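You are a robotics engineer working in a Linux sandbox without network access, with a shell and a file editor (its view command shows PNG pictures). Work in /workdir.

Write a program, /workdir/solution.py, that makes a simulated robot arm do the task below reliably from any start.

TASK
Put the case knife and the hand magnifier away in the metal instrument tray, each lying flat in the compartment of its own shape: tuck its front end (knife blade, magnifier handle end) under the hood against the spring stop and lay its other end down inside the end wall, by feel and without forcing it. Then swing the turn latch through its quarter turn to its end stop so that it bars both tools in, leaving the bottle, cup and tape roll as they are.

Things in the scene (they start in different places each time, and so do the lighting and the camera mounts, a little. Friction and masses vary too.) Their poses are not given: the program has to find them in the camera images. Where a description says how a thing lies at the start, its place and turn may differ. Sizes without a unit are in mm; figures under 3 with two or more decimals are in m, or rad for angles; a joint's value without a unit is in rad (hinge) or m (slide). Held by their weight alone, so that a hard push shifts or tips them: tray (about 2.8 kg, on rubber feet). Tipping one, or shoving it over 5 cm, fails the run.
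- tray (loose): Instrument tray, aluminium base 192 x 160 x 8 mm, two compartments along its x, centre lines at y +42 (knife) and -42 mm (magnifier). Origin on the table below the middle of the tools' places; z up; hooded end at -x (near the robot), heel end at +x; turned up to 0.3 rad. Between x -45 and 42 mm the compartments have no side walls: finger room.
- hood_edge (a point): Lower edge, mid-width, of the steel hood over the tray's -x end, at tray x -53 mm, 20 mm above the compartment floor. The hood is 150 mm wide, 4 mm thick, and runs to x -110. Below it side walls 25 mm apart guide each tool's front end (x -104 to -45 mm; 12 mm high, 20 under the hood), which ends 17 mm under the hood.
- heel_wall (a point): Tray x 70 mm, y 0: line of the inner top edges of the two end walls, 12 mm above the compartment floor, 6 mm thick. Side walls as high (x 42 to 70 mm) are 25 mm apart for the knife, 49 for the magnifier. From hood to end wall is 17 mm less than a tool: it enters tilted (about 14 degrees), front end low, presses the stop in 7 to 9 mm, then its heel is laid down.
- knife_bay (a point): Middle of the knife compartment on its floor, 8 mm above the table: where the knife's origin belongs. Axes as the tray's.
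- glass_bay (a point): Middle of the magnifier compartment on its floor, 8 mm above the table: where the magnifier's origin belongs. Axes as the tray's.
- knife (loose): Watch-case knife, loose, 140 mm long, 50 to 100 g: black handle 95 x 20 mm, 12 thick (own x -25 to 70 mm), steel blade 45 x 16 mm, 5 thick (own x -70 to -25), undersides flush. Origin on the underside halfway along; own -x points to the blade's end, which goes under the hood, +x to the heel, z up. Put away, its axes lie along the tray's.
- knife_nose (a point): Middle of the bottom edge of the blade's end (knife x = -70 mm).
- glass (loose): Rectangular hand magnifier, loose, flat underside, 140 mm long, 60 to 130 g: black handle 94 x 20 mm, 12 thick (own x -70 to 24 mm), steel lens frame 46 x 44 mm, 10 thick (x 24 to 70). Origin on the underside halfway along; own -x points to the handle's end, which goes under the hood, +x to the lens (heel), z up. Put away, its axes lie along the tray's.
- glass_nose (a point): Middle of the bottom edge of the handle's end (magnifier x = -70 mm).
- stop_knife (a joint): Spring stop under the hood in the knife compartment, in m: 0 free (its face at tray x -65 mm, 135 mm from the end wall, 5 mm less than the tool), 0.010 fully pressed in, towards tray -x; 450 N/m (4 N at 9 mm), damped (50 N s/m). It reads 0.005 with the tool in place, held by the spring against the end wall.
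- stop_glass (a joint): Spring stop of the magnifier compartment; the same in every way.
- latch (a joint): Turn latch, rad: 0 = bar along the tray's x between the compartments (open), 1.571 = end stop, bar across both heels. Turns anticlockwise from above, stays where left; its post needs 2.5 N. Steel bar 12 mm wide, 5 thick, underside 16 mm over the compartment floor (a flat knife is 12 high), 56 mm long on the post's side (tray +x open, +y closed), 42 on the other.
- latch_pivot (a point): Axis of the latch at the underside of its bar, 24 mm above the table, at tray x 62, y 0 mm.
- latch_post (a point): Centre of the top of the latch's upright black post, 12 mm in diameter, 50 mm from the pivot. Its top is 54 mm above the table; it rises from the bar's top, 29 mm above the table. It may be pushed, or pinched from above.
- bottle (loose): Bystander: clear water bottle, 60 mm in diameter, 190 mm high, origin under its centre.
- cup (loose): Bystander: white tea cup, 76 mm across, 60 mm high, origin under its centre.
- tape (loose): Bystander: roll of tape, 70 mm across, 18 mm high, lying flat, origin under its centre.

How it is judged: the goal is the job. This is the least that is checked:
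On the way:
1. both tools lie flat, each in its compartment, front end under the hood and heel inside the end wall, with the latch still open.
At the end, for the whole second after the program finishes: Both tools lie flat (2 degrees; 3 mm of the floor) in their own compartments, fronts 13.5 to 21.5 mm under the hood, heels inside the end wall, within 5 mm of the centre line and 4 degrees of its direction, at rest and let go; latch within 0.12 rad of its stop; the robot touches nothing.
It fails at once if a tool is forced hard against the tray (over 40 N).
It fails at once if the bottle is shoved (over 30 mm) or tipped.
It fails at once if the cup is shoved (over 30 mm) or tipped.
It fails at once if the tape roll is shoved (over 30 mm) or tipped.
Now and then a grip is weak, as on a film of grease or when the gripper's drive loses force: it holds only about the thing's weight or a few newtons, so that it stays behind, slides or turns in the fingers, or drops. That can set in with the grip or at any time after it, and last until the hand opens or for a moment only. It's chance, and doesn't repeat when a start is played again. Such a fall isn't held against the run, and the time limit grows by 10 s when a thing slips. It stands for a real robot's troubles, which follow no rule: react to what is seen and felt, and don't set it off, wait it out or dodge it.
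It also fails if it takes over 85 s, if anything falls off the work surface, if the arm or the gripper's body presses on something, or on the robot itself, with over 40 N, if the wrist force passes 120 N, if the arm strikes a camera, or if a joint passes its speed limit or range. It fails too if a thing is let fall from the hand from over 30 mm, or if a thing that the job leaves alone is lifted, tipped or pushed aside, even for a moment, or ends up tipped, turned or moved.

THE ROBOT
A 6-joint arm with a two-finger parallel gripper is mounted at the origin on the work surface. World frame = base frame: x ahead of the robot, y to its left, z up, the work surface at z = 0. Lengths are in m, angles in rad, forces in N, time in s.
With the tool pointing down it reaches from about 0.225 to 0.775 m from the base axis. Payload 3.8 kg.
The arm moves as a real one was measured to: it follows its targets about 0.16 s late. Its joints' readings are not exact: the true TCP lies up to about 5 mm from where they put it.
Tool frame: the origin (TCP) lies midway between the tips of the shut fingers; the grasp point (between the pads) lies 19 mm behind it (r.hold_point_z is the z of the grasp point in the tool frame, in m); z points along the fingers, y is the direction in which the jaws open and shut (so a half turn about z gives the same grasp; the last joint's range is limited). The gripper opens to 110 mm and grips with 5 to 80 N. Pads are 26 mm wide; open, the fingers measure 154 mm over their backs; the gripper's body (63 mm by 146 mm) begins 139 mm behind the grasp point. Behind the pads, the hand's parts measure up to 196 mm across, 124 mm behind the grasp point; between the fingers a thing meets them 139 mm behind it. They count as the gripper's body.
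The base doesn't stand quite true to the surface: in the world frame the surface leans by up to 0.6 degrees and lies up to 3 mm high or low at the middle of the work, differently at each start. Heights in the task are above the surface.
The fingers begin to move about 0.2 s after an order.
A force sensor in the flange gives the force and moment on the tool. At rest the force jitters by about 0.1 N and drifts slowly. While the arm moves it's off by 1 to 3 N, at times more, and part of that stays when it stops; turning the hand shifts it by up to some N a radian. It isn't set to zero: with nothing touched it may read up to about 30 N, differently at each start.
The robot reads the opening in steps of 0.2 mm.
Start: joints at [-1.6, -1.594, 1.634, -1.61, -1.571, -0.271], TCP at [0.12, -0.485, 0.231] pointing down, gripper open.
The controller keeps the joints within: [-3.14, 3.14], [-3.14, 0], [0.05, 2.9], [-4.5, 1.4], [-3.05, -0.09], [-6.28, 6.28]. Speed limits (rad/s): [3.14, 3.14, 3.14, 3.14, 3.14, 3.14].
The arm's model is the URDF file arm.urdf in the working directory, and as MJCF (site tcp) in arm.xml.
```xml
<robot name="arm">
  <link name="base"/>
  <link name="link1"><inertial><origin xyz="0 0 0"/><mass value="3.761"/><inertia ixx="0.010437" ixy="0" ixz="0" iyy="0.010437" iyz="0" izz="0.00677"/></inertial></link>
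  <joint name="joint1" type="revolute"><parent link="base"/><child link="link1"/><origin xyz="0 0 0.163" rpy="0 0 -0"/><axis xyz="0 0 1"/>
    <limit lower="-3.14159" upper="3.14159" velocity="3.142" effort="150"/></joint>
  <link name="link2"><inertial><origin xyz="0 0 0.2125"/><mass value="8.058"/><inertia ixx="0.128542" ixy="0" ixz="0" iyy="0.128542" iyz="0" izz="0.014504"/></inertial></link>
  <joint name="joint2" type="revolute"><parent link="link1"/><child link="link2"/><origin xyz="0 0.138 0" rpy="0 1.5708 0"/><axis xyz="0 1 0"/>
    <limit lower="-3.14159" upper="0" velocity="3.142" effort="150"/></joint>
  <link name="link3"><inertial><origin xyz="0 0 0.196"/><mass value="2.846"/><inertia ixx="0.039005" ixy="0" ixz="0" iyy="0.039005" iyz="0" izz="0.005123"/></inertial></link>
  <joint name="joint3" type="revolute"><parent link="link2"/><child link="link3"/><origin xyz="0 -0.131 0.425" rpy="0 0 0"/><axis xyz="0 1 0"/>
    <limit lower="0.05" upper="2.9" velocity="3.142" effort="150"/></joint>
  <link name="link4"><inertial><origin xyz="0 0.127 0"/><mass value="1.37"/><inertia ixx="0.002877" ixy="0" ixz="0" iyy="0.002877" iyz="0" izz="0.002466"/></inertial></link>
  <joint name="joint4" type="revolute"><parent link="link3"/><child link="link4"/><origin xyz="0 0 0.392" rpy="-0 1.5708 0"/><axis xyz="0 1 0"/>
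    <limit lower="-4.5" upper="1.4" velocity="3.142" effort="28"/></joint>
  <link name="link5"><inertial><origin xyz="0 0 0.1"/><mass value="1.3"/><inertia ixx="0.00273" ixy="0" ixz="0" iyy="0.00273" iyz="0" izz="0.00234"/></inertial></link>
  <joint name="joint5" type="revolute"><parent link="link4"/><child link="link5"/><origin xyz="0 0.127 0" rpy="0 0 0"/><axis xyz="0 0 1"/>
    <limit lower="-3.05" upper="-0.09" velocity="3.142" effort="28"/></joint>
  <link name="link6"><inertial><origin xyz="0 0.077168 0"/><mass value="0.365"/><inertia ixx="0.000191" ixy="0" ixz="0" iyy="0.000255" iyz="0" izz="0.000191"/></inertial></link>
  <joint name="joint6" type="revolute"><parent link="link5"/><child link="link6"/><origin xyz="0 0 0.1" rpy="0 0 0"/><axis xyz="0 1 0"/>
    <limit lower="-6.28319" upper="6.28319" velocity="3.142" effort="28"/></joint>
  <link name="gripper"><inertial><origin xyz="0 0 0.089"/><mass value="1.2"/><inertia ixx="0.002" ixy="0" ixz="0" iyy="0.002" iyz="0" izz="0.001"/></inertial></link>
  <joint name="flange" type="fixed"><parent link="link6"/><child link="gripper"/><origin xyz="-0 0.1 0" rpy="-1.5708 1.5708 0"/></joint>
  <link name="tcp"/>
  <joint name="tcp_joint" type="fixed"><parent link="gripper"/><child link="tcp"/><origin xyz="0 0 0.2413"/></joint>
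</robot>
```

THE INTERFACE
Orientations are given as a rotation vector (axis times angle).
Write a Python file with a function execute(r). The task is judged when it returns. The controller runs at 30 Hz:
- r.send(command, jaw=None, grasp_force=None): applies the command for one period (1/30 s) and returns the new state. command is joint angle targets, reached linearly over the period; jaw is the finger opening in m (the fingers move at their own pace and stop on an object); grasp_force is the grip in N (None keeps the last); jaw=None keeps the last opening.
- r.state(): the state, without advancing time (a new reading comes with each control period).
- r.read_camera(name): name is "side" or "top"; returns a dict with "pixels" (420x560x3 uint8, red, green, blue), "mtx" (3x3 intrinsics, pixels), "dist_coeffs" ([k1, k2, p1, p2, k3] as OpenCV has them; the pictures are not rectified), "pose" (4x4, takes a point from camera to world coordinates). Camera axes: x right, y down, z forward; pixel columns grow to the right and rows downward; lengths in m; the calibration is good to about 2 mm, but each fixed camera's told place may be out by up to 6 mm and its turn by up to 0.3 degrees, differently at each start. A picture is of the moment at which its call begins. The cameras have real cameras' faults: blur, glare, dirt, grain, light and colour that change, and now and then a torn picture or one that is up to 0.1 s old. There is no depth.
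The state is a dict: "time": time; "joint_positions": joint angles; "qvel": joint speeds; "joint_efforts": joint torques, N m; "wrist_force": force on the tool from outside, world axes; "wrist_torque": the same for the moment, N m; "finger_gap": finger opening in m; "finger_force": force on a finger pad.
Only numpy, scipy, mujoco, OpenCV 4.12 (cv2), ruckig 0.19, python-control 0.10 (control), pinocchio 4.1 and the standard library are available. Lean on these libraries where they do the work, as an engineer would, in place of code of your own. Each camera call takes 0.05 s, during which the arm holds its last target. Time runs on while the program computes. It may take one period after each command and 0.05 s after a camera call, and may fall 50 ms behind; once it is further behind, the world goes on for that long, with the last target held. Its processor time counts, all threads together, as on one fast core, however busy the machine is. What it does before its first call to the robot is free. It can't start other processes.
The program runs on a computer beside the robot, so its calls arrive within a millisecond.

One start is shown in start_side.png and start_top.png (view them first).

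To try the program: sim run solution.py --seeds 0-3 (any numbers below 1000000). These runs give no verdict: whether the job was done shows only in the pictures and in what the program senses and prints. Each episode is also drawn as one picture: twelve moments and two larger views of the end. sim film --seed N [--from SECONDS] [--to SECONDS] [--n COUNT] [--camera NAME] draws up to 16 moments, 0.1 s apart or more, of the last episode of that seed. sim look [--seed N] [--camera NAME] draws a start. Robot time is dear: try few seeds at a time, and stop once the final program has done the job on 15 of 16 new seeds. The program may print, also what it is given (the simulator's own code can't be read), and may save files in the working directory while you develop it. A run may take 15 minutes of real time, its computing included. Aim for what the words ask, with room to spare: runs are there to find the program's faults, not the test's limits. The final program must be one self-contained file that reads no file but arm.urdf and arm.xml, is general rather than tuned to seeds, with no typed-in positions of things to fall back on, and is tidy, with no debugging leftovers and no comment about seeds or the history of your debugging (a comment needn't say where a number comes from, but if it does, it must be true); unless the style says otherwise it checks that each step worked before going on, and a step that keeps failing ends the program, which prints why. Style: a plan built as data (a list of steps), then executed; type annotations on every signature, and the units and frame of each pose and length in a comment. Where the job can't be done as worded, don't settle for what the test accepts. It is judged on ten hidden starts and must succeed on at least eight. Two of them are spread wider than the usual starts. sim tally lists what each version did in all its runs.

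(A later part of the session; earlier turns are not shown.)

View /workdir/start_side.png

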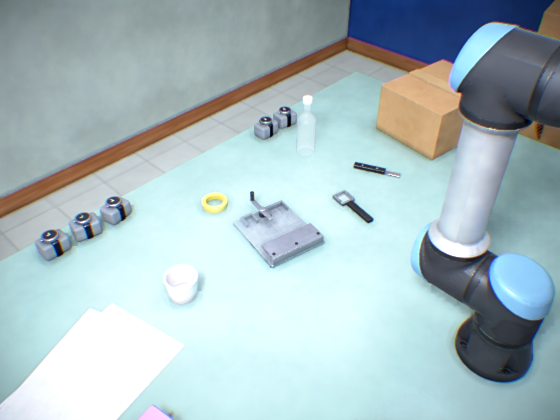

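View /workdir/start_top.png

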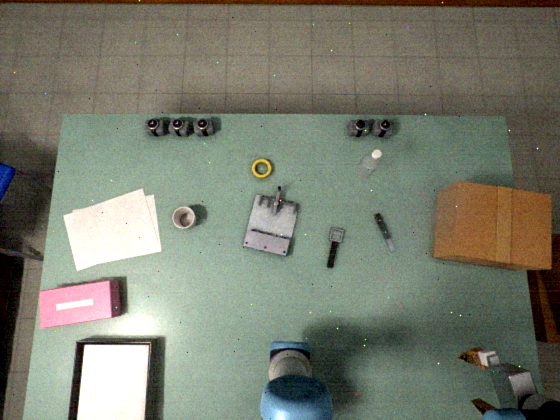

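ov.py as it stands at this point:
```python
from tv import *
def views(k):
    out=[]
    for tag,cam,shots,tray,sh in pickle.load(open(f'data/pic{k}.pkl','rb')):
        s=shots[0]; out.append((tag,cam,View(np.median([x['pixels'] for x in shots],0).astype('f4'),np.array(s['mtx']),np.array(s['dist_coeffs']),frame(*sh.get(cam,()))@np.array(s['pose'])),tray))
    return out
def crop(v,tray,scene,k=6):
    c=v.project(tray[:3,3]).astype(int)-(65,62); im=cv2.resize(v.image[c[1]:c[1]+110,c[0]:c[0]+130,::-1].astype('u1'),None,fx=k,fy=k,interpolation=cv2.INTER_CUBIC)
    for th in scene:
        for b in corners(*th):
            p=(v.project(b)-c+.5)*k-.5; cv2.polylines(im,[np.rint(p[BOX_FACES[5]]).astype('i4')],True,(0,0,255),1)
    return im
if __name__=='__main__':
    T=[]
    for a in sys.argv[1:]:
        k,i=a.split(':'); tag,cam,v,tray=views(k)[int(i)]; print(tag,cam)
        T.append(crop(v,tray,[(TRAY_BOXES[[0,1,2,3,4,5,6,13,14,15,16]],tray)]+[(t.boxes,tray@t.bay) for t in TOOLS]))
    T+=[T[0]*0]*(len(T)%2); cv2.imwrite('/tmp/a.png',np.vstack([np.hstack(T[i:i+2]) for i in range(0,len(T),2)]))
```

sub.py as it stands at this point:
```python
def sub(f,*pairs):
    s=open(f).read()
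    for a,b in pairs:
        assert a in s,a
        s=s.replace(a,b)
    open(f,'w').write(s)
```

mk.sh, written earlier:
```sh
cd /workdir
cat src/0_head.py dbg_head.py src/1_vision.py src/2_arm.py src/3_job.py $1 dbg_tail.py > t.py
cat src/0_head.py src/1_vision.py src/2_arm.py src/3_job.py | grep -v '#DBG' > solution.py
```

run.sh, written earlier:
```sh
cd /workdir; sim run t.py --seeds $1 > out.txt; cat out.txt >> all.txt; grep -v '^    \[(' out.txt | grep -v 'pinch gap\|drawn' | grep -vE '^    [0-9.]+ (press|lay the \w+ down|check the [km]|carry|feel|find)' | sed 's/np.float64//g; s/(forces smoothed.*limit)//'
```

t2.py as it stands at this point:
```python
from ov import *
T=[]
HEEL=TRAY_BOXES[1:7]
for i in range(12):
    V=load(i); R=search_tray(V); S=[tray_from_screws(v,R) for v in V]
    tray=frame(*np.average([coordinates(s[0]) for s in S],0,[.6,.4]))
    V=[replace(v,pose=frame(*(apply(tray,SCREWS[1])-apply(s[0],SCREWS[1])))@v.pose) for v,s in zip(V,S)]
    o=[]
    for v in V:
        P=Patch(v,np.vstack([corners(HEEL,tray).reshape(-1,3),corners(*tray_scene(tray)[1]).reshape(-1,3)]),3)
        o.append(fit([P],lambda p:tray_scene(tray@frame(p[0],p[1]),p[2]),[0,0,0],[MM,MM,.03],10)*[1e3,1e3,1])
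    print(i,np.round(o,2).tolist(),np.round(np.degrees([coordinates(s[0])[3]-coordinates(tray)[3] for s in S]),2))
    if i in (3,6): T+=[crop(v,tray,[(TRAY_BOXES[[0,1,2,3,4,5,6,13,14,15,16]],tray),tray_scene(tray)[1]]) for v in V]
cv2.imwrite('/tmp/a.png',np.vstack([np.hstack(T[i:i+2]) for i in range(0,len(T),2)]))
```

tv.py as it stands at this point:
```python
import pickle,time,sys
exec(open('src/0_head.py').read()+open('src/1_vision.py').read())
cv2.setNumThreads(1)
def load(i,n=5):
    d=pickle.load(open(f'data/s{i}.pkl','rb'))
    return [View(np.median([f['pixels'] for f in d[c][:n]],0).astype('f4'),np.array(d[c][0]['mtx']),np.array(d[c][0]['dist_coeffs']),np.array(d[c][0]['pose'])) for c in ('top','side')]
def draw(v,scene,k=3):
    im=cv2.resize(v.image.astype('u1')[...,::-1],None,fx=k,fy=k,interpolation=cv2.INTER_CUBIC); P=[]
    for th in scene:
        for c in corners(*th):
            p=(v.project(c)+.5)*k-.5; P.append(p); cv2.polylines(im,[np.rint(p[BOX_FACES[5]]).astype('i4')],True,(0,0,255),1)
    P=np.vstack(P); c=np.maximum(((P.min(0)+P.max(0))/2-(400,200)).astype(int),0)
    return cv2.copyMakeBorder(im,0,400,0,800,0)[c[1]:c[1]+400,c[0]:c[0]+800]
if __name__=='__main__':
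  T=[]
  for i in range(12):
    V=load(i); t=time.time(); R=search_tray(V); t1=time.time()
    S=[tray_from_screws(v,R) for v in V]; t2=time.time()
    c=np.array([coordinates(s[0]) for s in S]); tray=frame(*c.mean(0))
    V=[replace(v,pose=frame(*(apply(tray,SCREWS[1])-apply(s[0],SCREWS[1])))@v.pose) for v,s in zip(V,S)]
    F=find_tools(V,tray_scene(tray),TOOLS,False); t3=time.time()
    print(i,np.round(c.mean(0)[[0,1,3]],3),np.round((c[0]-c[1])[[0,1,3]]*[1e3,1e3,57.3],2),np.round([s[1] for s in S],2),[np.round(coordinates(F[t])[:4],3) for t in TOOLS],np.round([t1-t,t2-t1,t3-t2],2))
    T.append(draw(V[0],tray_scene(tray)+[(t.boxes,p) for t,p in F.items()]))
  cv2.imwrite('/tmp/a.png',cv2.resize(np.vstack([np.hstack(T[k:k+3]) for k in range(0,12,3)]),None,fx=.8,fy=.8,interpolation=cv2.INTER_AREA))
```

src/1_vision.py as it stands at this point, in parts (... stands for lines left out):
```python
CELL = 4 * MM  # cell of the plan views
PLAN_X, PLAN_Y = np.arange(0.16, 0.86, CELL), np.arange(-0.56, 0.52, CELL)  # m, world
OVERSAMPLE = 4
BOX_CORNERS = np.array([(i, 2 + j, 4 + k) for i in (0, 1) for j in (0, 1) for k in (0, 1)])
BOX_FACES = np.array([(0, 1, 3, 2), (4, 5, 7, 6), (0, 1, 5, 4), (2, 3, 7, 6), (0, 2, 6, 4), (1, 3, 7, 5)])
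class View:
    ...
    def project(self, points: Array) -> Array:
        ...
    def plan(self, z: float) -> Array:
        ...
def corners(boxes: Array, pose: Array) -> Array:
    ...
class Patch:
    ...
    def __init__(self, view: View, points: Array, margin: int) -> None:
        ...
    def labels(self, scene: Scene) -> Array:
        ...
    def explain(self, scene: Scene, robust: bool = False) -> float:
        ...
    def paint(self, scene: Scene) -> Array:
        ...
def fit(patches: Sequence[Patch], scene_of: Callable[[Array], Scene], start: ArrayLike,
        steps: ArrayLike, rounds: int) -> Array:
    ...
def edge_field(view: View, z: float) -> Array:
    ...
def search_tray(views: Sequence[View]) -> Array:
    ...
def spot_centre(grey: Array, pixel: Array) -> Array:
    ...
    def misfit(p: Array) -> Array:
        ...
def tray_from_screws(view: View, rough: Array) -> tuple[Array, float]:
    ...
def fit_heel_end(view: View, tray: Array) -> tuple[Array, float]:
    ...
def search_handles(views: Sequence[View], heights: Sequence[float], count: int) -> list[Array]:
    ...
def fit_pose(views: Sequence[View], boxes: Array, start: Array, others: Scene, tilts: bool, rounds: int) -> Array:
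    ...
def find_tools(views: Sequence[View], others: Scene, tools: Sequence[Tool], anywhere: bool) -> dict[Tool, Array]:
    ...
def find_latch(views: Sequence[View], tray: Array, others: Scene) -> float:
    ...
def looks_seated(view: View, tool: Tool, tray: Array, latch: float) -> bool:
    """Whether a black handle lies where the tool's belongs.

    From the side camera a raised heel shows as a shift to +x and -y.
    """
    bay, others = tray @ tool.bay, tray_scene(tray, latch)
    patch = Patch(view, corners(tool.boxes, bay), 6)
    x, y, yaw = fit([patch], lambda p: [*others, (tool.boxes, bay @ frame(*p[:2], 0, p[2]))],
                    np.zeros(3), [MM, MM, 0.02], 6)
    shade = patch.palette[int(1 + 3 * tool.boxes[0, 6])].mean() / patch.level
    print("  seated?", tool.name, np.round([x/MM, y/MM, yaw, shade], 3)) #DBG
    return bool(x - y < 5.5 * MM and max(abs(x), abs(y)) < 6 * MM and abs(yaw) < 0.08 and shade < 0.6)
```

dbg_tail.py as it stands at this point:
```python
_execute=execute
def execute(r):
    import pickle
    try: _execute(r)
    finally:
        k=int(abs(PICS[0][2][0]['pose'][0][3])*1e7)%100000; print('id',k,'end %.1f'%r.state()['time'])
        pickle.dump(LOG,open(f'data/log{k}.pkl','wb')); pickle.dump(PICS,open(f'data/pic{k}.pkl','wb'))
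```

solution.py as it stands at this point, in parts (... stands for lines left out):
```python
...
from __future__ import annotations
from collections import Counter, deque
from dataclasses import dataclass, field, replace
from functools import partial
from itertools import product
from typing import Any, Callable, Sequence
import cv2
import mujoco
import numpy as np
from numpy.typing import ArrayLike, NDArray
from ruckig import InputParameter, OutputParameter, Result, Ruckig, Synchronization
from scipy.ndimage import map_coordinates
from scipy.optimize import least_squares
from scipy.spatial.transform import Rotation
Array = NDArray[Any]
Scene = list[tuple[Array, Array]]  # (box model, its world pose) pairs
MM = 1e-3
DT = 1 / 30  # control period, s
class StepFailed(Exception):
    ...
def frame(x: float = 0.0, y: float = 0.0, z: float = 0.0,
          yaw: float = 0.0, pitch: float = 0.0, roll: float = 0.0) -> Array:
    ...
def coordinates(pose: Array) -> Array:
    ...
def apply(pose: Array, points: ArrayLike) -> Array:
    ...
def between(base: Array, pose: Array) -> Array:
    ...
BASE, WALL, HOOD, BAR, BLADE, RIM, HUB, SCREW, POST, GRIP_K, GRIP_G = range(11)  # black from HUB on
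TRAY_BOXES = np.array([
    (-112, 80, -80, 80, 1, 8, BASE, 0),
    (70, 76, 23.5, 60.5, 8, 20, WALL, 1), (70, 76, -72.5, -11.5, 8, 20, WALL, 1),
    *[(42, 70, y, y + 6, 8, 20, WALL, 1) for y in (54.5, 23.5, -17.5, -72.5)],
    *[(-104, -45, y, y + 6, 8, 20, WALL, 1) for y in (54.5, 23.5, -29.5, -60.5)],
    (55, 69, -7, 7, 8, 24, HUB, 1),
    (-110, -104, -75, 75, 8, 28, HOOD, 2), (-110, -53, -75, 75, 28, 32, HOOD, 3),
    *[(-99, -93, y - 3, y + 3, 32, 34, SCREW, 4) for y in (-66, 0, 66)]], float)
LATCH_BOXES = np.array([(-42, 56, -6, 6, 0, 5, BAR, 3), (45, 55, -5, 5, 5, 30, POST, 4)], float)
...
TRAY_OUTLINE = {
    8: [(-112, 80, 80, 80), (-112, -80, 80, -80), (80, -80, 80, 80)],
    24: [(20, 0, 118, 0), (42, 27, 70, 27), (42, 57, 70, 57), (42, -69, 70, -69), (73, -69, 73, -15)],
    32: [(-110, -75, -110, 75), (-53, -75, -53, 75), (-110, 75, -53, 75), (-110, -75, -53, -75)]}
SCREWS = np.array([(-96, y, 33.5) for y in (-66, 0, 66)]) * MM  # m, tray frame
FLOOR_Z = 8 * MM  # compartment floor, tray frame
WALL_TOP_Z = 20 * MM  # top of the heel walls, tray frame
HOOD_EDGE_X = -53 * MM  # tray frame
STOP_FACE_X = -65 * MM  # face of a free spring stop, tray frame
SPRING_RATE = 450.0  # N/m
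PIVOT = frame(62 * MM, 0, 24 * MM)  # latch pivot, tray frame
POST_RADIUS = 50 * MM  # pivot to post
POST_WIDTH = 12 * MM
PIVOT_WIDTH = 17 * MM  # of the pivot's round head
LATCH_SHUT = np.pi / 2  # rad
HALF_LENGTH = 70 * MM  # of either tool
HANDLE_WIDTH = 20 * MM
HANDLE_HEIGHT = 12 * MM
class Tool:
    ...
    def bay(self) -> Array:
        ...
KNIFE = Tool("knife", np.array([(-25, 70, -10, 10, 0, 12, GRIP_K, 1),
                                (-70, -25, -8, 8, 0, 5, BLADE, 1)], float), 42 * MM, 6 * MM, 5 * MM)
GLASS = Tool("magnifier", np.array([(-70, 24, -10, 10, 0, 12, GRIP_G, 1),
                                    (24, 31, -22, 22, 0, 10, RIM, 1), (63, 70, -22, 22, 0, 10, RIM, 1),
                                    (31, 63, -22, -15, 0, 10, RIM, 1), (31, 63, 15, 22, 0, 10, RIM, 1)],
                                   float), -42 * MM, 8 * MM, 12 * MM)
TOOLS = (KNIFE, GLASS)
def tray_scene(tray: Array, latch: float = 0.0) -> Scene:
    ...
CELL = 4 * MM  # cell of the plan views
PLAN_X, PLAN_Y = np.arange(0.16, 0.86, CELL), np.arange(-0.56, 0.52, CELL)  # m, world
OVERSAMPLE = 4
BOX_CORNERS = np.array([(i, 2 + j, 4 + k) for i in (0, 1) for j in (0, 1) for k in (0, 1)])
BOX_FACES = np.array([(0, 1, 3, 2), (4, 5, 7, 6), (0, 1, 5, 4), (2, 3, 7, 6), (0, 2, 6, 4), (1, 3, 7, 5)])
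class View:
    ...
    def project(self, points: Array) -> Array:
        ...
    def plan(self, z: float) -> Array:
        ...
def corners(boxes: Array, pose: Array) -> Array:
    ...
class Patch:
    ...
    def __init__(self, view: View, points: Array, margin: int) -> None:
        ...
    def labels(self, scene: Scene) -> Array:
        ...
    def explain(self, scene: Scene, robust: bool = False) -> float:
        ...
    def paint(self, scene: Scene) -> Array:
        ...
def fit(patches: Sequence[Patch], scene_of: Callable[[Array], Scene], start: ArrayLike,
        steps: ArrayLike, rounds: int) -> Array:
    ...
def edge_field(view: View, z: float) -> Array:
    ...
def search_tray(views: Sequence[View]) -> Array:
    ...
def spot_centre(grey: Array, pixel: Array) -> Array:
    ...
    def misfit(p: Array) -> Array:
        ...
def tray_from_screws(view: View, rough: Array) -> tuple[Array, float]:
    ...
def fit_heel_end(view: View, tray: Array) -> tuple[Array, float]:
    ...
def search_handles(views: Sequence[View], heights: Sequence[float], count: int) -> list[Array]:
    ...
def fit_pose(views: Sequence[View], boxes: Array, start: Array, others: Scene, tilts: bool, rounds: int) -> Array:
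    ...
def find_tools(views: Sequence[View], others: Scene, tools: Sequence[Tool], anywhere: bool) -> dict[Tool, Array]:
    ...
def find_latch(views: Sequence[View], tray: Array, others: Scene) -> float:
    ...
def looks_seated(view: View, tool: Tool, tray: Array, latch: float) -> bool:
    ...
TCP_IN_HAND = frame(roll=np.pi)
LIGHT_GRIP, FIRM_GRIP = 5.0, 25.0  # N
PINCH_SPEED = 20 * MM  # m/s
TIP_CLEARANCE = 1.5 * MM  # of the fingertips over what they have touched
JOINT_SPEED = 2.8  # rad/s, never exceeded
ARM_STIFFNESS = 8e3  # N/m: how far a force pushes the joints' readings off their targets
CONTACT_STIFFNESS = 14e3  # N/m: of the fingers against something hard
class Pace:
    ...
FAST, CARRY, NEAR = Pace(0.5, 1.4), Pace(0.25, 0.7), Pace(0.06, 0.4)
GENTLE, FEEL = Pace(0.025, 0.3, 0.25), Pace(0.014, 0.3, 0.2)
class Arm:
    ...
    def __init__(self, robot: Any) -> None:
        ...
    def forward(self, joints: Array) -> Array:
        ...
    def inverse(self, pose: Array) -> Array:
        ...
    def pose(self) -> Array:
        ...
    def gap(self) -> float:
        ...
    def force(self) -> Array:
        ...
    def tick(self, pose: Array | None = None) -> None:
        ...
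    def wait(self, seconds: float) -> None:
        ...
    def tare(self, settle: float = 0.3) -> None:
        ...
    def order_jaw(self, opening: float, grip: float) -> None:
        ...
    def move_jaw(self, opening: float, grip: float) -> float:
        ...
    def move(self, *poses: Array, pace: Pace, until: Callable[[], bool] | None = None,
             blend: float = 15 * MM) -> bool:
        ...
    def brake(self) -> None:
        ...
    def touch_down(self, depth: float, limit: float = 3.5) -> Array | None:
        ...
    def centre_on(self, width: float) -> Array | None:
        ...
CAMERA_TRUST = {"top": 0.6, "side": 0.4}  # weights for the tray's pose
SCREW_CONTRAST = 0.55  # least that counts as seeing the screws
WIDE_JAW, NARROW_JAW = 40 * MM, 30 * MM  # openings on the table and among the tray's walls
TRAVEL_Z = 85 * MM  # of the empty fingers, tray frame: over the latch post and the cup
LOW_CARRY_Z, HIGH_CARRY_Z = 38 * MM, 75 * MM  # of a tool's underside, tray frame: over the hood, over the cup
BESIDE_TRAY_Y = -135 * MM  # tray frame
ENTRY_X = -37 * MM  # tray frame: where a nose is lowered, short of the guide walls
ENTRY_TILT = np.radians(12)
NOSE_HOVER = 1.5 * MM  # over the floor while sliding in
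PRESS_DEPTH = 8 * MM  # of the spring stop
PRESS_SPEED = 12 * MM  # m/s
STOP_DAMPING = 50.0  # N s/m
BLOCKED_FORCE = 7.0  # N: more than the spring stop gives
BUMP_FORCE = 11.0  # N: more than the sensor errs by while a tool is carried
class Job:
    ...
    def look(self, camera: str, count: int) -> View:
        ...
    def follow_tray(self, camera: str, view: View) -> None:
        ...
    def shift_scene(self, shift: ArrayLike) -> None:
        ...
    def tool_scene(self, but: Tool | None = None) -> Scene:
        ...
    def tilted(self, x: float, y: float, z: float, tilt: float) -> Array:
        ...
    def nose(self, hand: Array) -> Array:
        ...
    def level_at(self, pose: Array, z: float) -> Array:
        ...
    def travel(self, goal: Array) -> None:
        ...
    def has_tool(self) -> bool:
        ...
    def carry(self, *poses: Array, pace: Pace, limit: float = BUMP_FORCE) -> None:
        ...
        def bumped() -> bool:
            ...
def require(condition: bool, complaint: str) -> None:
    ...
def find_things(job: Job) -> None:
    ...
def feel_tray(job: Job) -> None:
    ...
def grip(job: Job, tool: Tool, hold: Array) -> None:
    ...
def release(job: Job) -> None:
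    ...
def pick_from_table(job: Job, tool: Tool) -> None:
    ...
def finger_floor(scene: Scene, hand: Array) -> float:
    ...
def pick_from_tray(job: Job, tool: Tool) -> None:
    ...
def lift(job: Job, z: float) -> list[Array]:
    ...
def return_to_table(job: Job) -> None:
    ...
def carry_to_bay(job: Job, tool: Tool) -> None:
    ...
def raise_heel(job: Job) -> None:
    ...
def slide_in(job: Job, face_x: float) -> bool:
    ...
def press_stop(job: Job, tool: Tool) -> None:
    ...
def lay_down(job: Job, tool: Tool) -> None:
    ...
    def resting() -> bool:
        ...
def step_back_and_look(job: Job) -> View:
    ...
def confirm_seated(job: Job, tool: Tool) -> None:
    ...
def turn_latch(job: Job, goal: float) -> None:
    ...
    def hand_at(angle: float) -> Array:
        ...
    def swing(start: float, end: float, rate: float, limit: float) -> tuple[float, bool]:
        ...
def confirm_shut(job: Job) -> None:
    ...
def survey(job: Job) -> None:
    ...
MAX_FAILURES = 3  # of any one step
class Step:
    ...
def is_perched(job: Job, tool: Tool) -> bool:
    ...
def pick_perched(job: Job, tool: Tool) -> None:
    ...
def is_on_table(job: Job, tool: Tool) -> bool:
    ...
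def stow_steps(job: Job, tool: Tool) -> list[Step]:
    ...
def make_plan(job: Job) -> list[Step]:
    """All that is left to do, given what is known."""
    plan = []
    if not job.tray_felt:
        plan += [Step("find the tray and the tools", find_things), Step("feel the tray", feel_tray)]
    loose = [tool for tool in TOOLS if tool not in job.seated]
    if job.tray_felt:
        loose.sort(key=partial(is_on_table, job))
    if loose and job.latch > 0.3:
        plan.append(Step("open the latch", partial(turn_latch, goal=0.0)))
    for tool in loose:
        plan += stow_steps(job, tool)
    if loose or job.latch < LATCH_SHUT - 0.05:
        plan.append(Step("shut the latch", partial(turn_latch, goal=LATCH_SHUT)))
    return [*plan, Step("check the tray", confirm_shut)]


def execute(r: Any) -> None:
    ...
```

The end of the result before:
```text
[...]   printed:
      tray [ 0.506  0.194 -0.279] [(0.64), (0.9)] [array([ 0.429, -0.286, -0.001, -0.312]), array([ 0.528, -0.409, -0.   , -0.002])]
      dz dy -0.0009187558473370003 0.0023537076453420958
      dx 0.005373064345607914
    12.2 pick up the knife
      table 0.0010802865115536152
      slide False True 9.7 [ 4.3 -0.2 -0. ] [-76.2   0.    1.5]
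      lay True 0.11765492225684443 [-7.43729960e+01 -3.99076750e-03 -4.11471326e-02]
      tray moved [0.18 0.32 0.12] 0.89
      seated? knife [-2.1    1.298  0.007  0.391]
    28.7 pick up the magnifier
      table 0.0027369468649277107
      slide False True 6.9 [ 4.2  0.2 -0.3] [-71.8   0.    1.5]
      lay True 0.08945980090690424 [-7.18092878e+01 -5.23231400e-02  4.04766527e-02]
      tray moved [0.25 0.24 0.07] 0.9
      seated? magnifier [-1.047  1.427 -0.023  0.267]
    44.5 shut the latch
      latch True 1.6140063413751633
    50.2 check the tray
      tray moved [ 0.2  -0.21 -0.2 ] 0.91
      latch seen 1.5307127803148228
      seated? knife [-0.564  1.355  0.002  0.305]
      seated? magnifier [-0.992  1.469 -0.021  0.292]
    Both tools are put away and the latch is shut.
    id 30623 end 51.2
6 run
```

```bash
cd /workdir; cat > t3.py <<'E'
from ov import *
V=views(32804); T=[]
for i in (1,3,6,5):
    tag,cam,v,tray=V[i]; print(tag,cam); tray=V[3][3]; v=replace(v,image=np.clip(v.image*(2 if cam=='side' else 1),0,255)); T.append(crop(v,tray,[]))
cv2.imwrite('/tmp/a.png',np.vstack([np.hstack(T[i:i+2]) for i in range(0,len(T),2)]))
E
python3 t3.py
```

View /tmp/a.png

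```text
find the tray and the tools side
check the magnifier side
look again side
look again top
```

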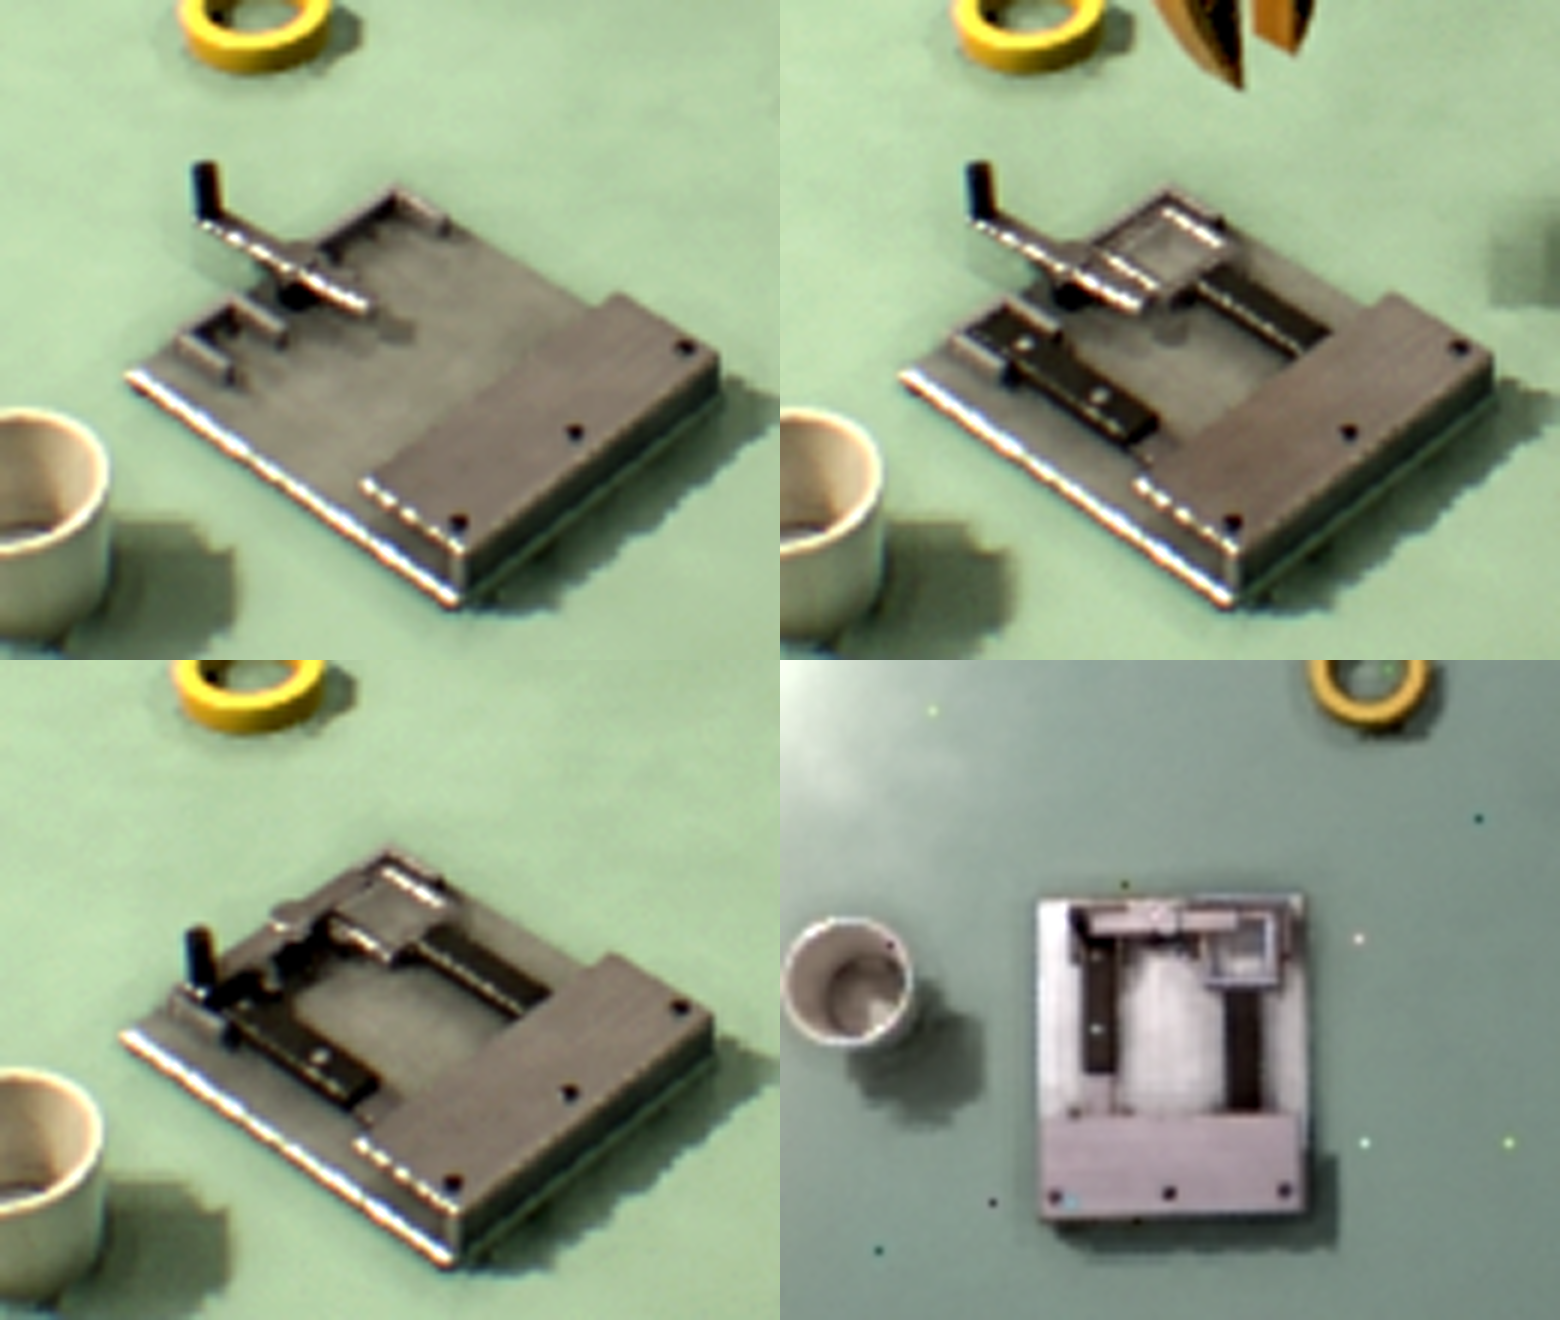

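```bash
cd /workdir; python3 - <<'E'
from sub import sub
sub('src/1_vision.py',('''    x, y, yaw = fit([patch], lambda p: [*others, (tool.boxes, bay @ frame(*p[:2], 0, p[2]))],
                    np.zeros(3), [MM, MM, 0.02], 6)''','''    x, y = fit([patch], lambda p: [*others, (tool.boxes, bay @ frame(*p))], np.zeros(2), [MM, MM], 6)'''),
("[x/MM, y/MM, yaw, shade]","[x/MM, y/MM, shade]"),
("    return bool(x - y < 5.5 * MM and max(abs(x), abs(y)) < 6 * MM and abs(yaw) < 0.08 and shade < 0.6)",
 "    heel_down = x - y < 5.5 * MM or latch > LATCH_SHUT - 0.2  # the bar cannot pass over a raised heel\n    return bool(heel_down and max(abs(x), abs(y)) < 8 * MM and shade < 0.62)"))
import pickle,numpy as np
for k in (32804,64839,93100):
    L=[l for l in pickle.load(open(f'data/log{k}.pkl','rb')) if l[0]=='shut the latch' and l[1]['time']<51]
    print(np.round([l[1]['finger_force'] for l in L[40::5]],1)); print(np.round([-l[2][:3,1]@(l[1]['wrist_force']-l[5]) for l in L[40::5]],1))
E
cat > inj.py <<'E'

_ex0=execute
def execute(r):
    global slide_in, grip, PRESS_DEPTH
    k=int(abs(r.read_camera('top')['pose'][0][3])*1e7)%100000
    mode,tool,arg=MODES[k]; done=[False]; print('INJECT',mode,tool,arg); LIMIT[0]=84
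    s0,g0,t0=slide_in,grip,Arm.tick; J=[None]
    def slide(job,f):
        global PRESS_DEPTH
        if mode=='short' and job.held.name==tool and not done[0]:
            done[0]=True; x,y,z=job.nose(job.arm.target); job.arm.move(job.tilted(f-arg*MM,y,z,ENTRY_TILT),pace=FEEL); job.arm.tare(); return True
        return s0(job,f)
    def g(job,t,hold):
        J[0]=job
        if mode=='turn' and t.name==tool and not done[0]:
            done[0]=True; a=job.arm; p=a.target; a.move(frame(z=.013*abs(np.sin(arg)))@p@frame(pitch=-arg),pace=NEAR); a.wait(.2); g0(job,t,hold); a.move(frame(z=.035)@p,pace=NEAR); a.move(frame(z=.01)@p@frame(z=.012),pace=NEAR); return
        g0(job,t,hold)
    def tick(self,pose=None):
        job=J[0]
        if mode=='drop' and job and job.held and job.held.name==tool and not done[0] and TAG[0].startswith('carry') and between(job.tray,self.target)[1,3]>arg*MM:
            done[0]=True; self.jaw=.026
        t0(self,pose)
    slide_in,grip,Arm.tick=slide,g,tick
    _ex0(r)
E
cat > m.py <<'E'
MODES={85235:('short','knife',1),7960:('short','magnifier',1),1152:('drop','knife',-70),32804:('turn','magnifier',.3)}
E
cat m.py inj.py > mi.py; sh mk.sh mi.py; sh run.sh 0-3
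```

```text
[0.  0.  1.2 1.2 1.3 1.3 1.3 1.3 1.3 1.3 1.3 1.2 1.1 1.1 1.1 1.1 1.1 1.1
 1.1 1.1 1.1 1.8 4.  2.4 0.  0. ]
[-0.2  0.6  2.5  3.6  2.6  2.5  2.6  2.5  2.9  2.6  2.3  2.4  2.8  0.6
 -0.2  0.5  0.4  0.8 -0.2  0.8  0.5  1.7  5.7  2.8 -2.5 -2.1]
[0.  0.  1.2 1.2 1.2 1.2 1.2 1.2 1.2 1.2 1.2 1.3 1.1 1.1 1.1 1.1 1.1 1.1
 1.1 1.1 1.1 1.1 2.6 4.2 1.4 0.  0. ]
[-0.2  0.2  1.2  1.   2.   2.2  1.1  2.   2.5  2.1  2.3  2.5  1.8  0.
  0.2 -0.6 -0.6 -0.1 -0.  -0.5  0.  -0.4  3.1  5.8 -0.4 -3.4 -2.6]
[0.  0.  1.2 1.3 1.3 1.3 1.3 1.3 1.3 1.3 1.3 1.2 1.1 1.1 1.1 1.1 1.1 1.1
 1.1 1.1 1.1 1.9 4.1 1.9 0.  0. ]
[ 0.3  1.1  3.6  3.9  4.1  5.1  4.3  4.4  4.2  4.7  5.6  4.4  4.9  0.2
 -0.1  0.5  0.   0.8  0.7  0.8  0.1  2.4  6.9  2.3 -1.7 -1.8]
seed 0: ran (62.4 s, 2.17 s of it while the program computed)
  peaks : {'wrist_N': 10.81, 'joint_speed': 0.75}
  printed:
    INJECT short knife 1
      tray [ 0.513  0.093 -0.297] [(0.76), (0.89)] [array([ 0.568, -0.312, -0.007,  0.128]), array([ 0.548, -0.096, -0.004, -0.039])]
      dz dy 0.005656676611360826 0.0007698438900272386
      dx 0.0025074453097752025
    12.5 pick up the knife
      table -0.001733006196125474
      lay True 3.5942911007550498 [-6.59234749e+01  2.50951305e-02  2.12645683e+00]
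    Could not lay the knife down: the heel did not come down inside the end wall.
    24.9 look again
      tray moved [-0.01  0.07  0.04] 0.78
      seated? knife [10.882 -3.159  0.329]
      seated? magnifier [-9.392  5.197  0.998]
      survey 0.04793838637477367 [('knife', array([ 0.005,  0.042,  0.014, -0.01 , -0.05 , -0.   ])), ('magnifier', array([ 0.088, -0.171, -0.004,  0.265, -0.009, -0.   ]))]
    29.1 grip the knife anew
    33.3 raise the knife's heel
      slide False True 8.1 [ 4.4 -0.3 -0.2] [-74.4   0.7   1.5]
      lay True 0.08221500605720125 [-73.07438755   0.71751187  -0.33497778]
      tray moved [ 0.02 -0.1  -0.05] 0.89
      seated? knife [-0.003  0.178  0.295]
    40.5 pick up the magnifier
      table -0.001079563076811326
      slide False True 7.7 [ 4.3 -0.2 -0.4] [-72.6  -0.    1.5]
      lay True 0.09981701404733495 [-7.25650259e+01 -2.55001676e-02 -5.11713341e-01]
      tray moved [0.02 0.12 0.05] 0.89
      seated? magnifier [-1.081  0.765  0.264]
    54.2 shut the latch
      latch True 1.6280198539504942
    60.1 check the tray
      tray moved [ 0.01 -0.   -0.03] 0.89
      latch seen 1.5818491687772973
      seated? knife [ 1.343 -0.021  0.276]
      seated? magnifier [-1.517  1.001  0.256]
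    Both tools are put away and the latch is shut.
    id 85235 end 61.0
seed 1: stopped at 84.01 s: the program stopped with an error, or used up its computing time (84.01 s, 1.84 s of it while the program computed)
  peaks : {'wrist_N': 13.9, 'joint_speed': 0.85}
  printed:
    Traceback (most recent call last):
      File "/workdir/t.py", line 1121, in execute
        try: _execute(r)
             ~~~~~~~~^^^
      File "/workdir/t.py", line 1117, in execute
        _ex0(r)
        ~~~~^^^
      File "/workdir/t.py", line 1081, in execute
        step.run(job)
        ~~~~~~~~^^^^^
      File "/workdir/t.py", line 954, in turn_latch
        angle, stopped = swing(job.latch, goal + way * (slack - 0.15), 0.8, 12.0)
                         ~~~~~^^^^^^^^^^^^^^^^^^^^^^^^^^^^^^^^^^^^^^^^^^^^^^^^^^^
      File "/workdir/t.py", line 946, in swing
        arm.tick(hand_at(angle))
        ~~~~~~~~^^^^^^^^^^^^^^^^
      File "/workdir/t.py", line 1115, in tick
        t0(self,pose)
        ~~^^^^^^^^^^^
      File "/workdir/t.py", line 504, in tick
        if self.state['time']>LIMIT[0]: raise SystemError('time') #DBG
                                        ^^^^^^^^^^^^^^^^^^^^^^^^^
    SystemError: time
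    INJECT short magnifier 1
      tray [0.543 0.131 0.27 ] [(0.73), (0.82)] [array([ 0.418, -0.307,  0.002,  0.033]), array([ 0.532, -0.112,  0.001,  0.251])]
      dz dy 0.0031512087545188736 -0.004771027210811199
      dx 0.005927595662456264
    11.6 pick up the knife
      table 0.0006805483964529352
      slide False True 9.4 [4.3 0.4 0.2] [-75.8  -0.    1.5]
      lay True 0.10499902129074977 [-7.42341118e+01 -6.58668305e-02 -2.84623939e-01]
      tray moved [-0.04 -0.18 -0.08] 0.82
      seated? knife [-0.571 -0.9    0.295]
    28.2 pick up the magnifier
      table -0.00021029391908641793
      lay True 3.6306637234363897 [-65.27670996  -0.07170357   2.3212671 ]
    Could not lay the magnifier down: the heel did not come down inside the end wall.
    39.0 look again
      tray moved [-0.    0.01 -0.  ] 0.72
      seated? knife [-0.663 -0.912  0.282]
      seated? magnifier [ 3.451 -1.884  0.247]
      survey 0.10784918350909938 []
    41.8 shut the latch
      latch True 1.6095562628633835
    48.5 check the tray
      tray moved [-0.06 -0.19 -0.03] 0.82
      latch seen 1.5752100954380792
      seated? knife [ 0.623 -1.205  0.267]
      seated? magnifier [  8.21  -10.969   0.403]
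    Could not check the tray: the magnifier has left its compartment.
    49.5 look again
      tray moved [-0.01  0.04  0.01] 0.69
      seated? knife [ 0.799 -1.147  0.26 ]
      seated? magnifier [  8.143 -10.811   0.392]
      survey 1.5813064017123954 [('magnifier', array([ 0.047, -0.054,  0.014,  0.04 , -0.125, -0.   ]))]
    53.0 open the latch
      latch True -0.04512340149183744
    60.0 take the magnifier from where it fell
    63.4 lay the magnifier on the table
    68.3 pick up the magnifier
      table -0.0008409591747030854
      slide False True 8.9 [4.4 0.1 0.6] [-73.8   0.    1.5]
      lay True 0.09879425119786393 [-7.38328923e+01 -6.38330568e-02 -1.09157084e+00]
      tray moved [-0.06  0.13  0.03] 0.82
      seated? magnifier [-0.453  0.597  0.233]
    82.5 shut the latch
    id 7960 end 84.0
seed 2: ran (43.94 s, 5.39 s of it while the program computed)
  peaks : {'wrist_N': 11.34, 'joint_speed': 0.76}
  printed:
    INJECT drop knife -70
      tray [ 0.577  0.041 -0.25 ] [(0.89), (0.9)] [array([ 0.542, -0.241, -0.006, -0.15 ]), array([ 0.565, -0.114, -0.005, -0.184])]
      dz dy 0.0023559734338253757 -0.002237195637355721
      dx -0.0026132815341369797
    12.6 pick up the knife
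      table -0.0021716794956281203
    Could not carry the knife to its compartment: the tool slipped out of the fingers.
    19.5 look again
      tray moved [0.09 0.15 0.05] 0.9
      seated? knife [-12.51    1.726   0.995]
      seated? magnifier [-5.189 -5.217  0.92 ]
      survey 0.13907265481702713 [('knife', array([ 0.024, -0.024,  0.019,  0.011,  0.024,  0.   ])), ('magnifier', array([ 0.027, -0.154, -0.005,  0.074, -0.013,  0.   ]))]
    23.7 take the knife from where it fell
    Could not take the knife from where it fell: there is no room for the fingers beside the tool.
    27.3 look again
      tray moved [ 0.01 -0.12 -0.07] 0.88
      seated? knife [-12.126   2.018   0.992]
      seated? magnifier [-4.284 -5.249  0.922]
      survey 0.13820577489646796 [('knife', array([ 0.023, -0.024,  0.019,  0.012,  0.018,  0.   ])), ('magnifier', array([ 0.027, -0.154, -0.005,  0.071, -0.012,  0.   ]))]
    31.4 take the knife from where it fell
    Could not take the knife from where it fell: there is no room for the fingers beside the tool.
    34.9 look again
      tray moved [0.06 0.06 0.03] 0.87
      seated? knife [-12.452   1.982   0.993]
      seated? magnifier [-5.566 -5.028  0.925]
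      survey 0.13865964113723112 [('knife', array([ 0.024, -0.024,  0.019,  0.016,  0.017,  0.   ])), ('magnifier', array([ 0.026, -0.154, -0.004,  0.08 , -0.026, -0.   ]))]
    39.0 take the knife from where it fell
    Could not take the knife from where it fell: there is no room for the fingers beside the tool.
    Giving up: this step has failed 3 times.
    id 1152 end 42.6
seed 3: ran (78.58 s, 2.28 s of it while the program computed)
  peaks : {'wrist_N': 15.29, 'joint_speed': 0.84}
  printed:
    INJECT turn magnifier 0.3
      tray [0.575 0.159 0.049] [(0.76), (0.99)] [array([ 0.478, -0.286, -0.   , -0.136]), array([ 0.522, -0.129, -0.001,  0.133])]
      dz dy 0.0006978378836386412 0.004659049039461127
      dx 0.0032788142585508107
    12.5 pick up the knife
      table -0.0024668772286081924
      slide False True 12.2 [ 4.5  0.  -0.4] [-78.6   0.    1.5]
      lay True 0.10854826776759324 [-7.70275468e+01 -5.39934362e-02  1.21576999e-01]
      tray moved [-0.09 -0.11 -0.07] 1.0
      seated? knife [-3.568  0.808  0.297]
    29.3 pick up the magnifier
      table -0.0015997313951490871
      slide True False -10.7 [ 4.3 -0.1 -3.4] [-54.2   0.    1. ]
      slide True False -10.6 [ 3.7  0.6 -1.5] [-54.2   3.    1.5]
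      slide True False -10.6 [ 3.9 -0.6 -1.4] [-54.2  -3.    1.5]
    Could not press the magnifier against its stop: the nose does not go into the guide.
    46.5 look again
      tray moved [-0.18  0.15 -0.02] 0.8
      seated? knife [-4.201  0.952  0.279]
      seated? magnifier [-9.973  7.796  0.88 ]
      survey 0.0765709610549131 [('magnifier', array([-0.067, -0.284, -0.001,  0.075, -0.011,  0.   ]))]
    56.0 pick up the magnifier
      table -0.0015735809956774907
      slide False True 9.8 [ 4.4  0.1 -0.5] [-74.6   0.    1.5]
      lay True 0.1036321138335955 [-7.46415190e+01 -5.99822093e-02 -5.85236746e-02]
      tray moved [-0.17 -0.08 -0.01] 0.98
      seated? magnifier [-2.203  1.2    0.227]
    70.7 shut the latch
      latch True 1.609461478075302
    76.3 check the tray
      tray moved [-0.17 -0.19 -0.09] 0.99
      latch seen 1.6179861534974167
      seated? knife [-4.156  0.767  0.288]
      seated? magnifier [-0.49   0.039  0.175]
    Both tools are put away and the latch is shut.
    id 32804 end 77.3
4 run
```

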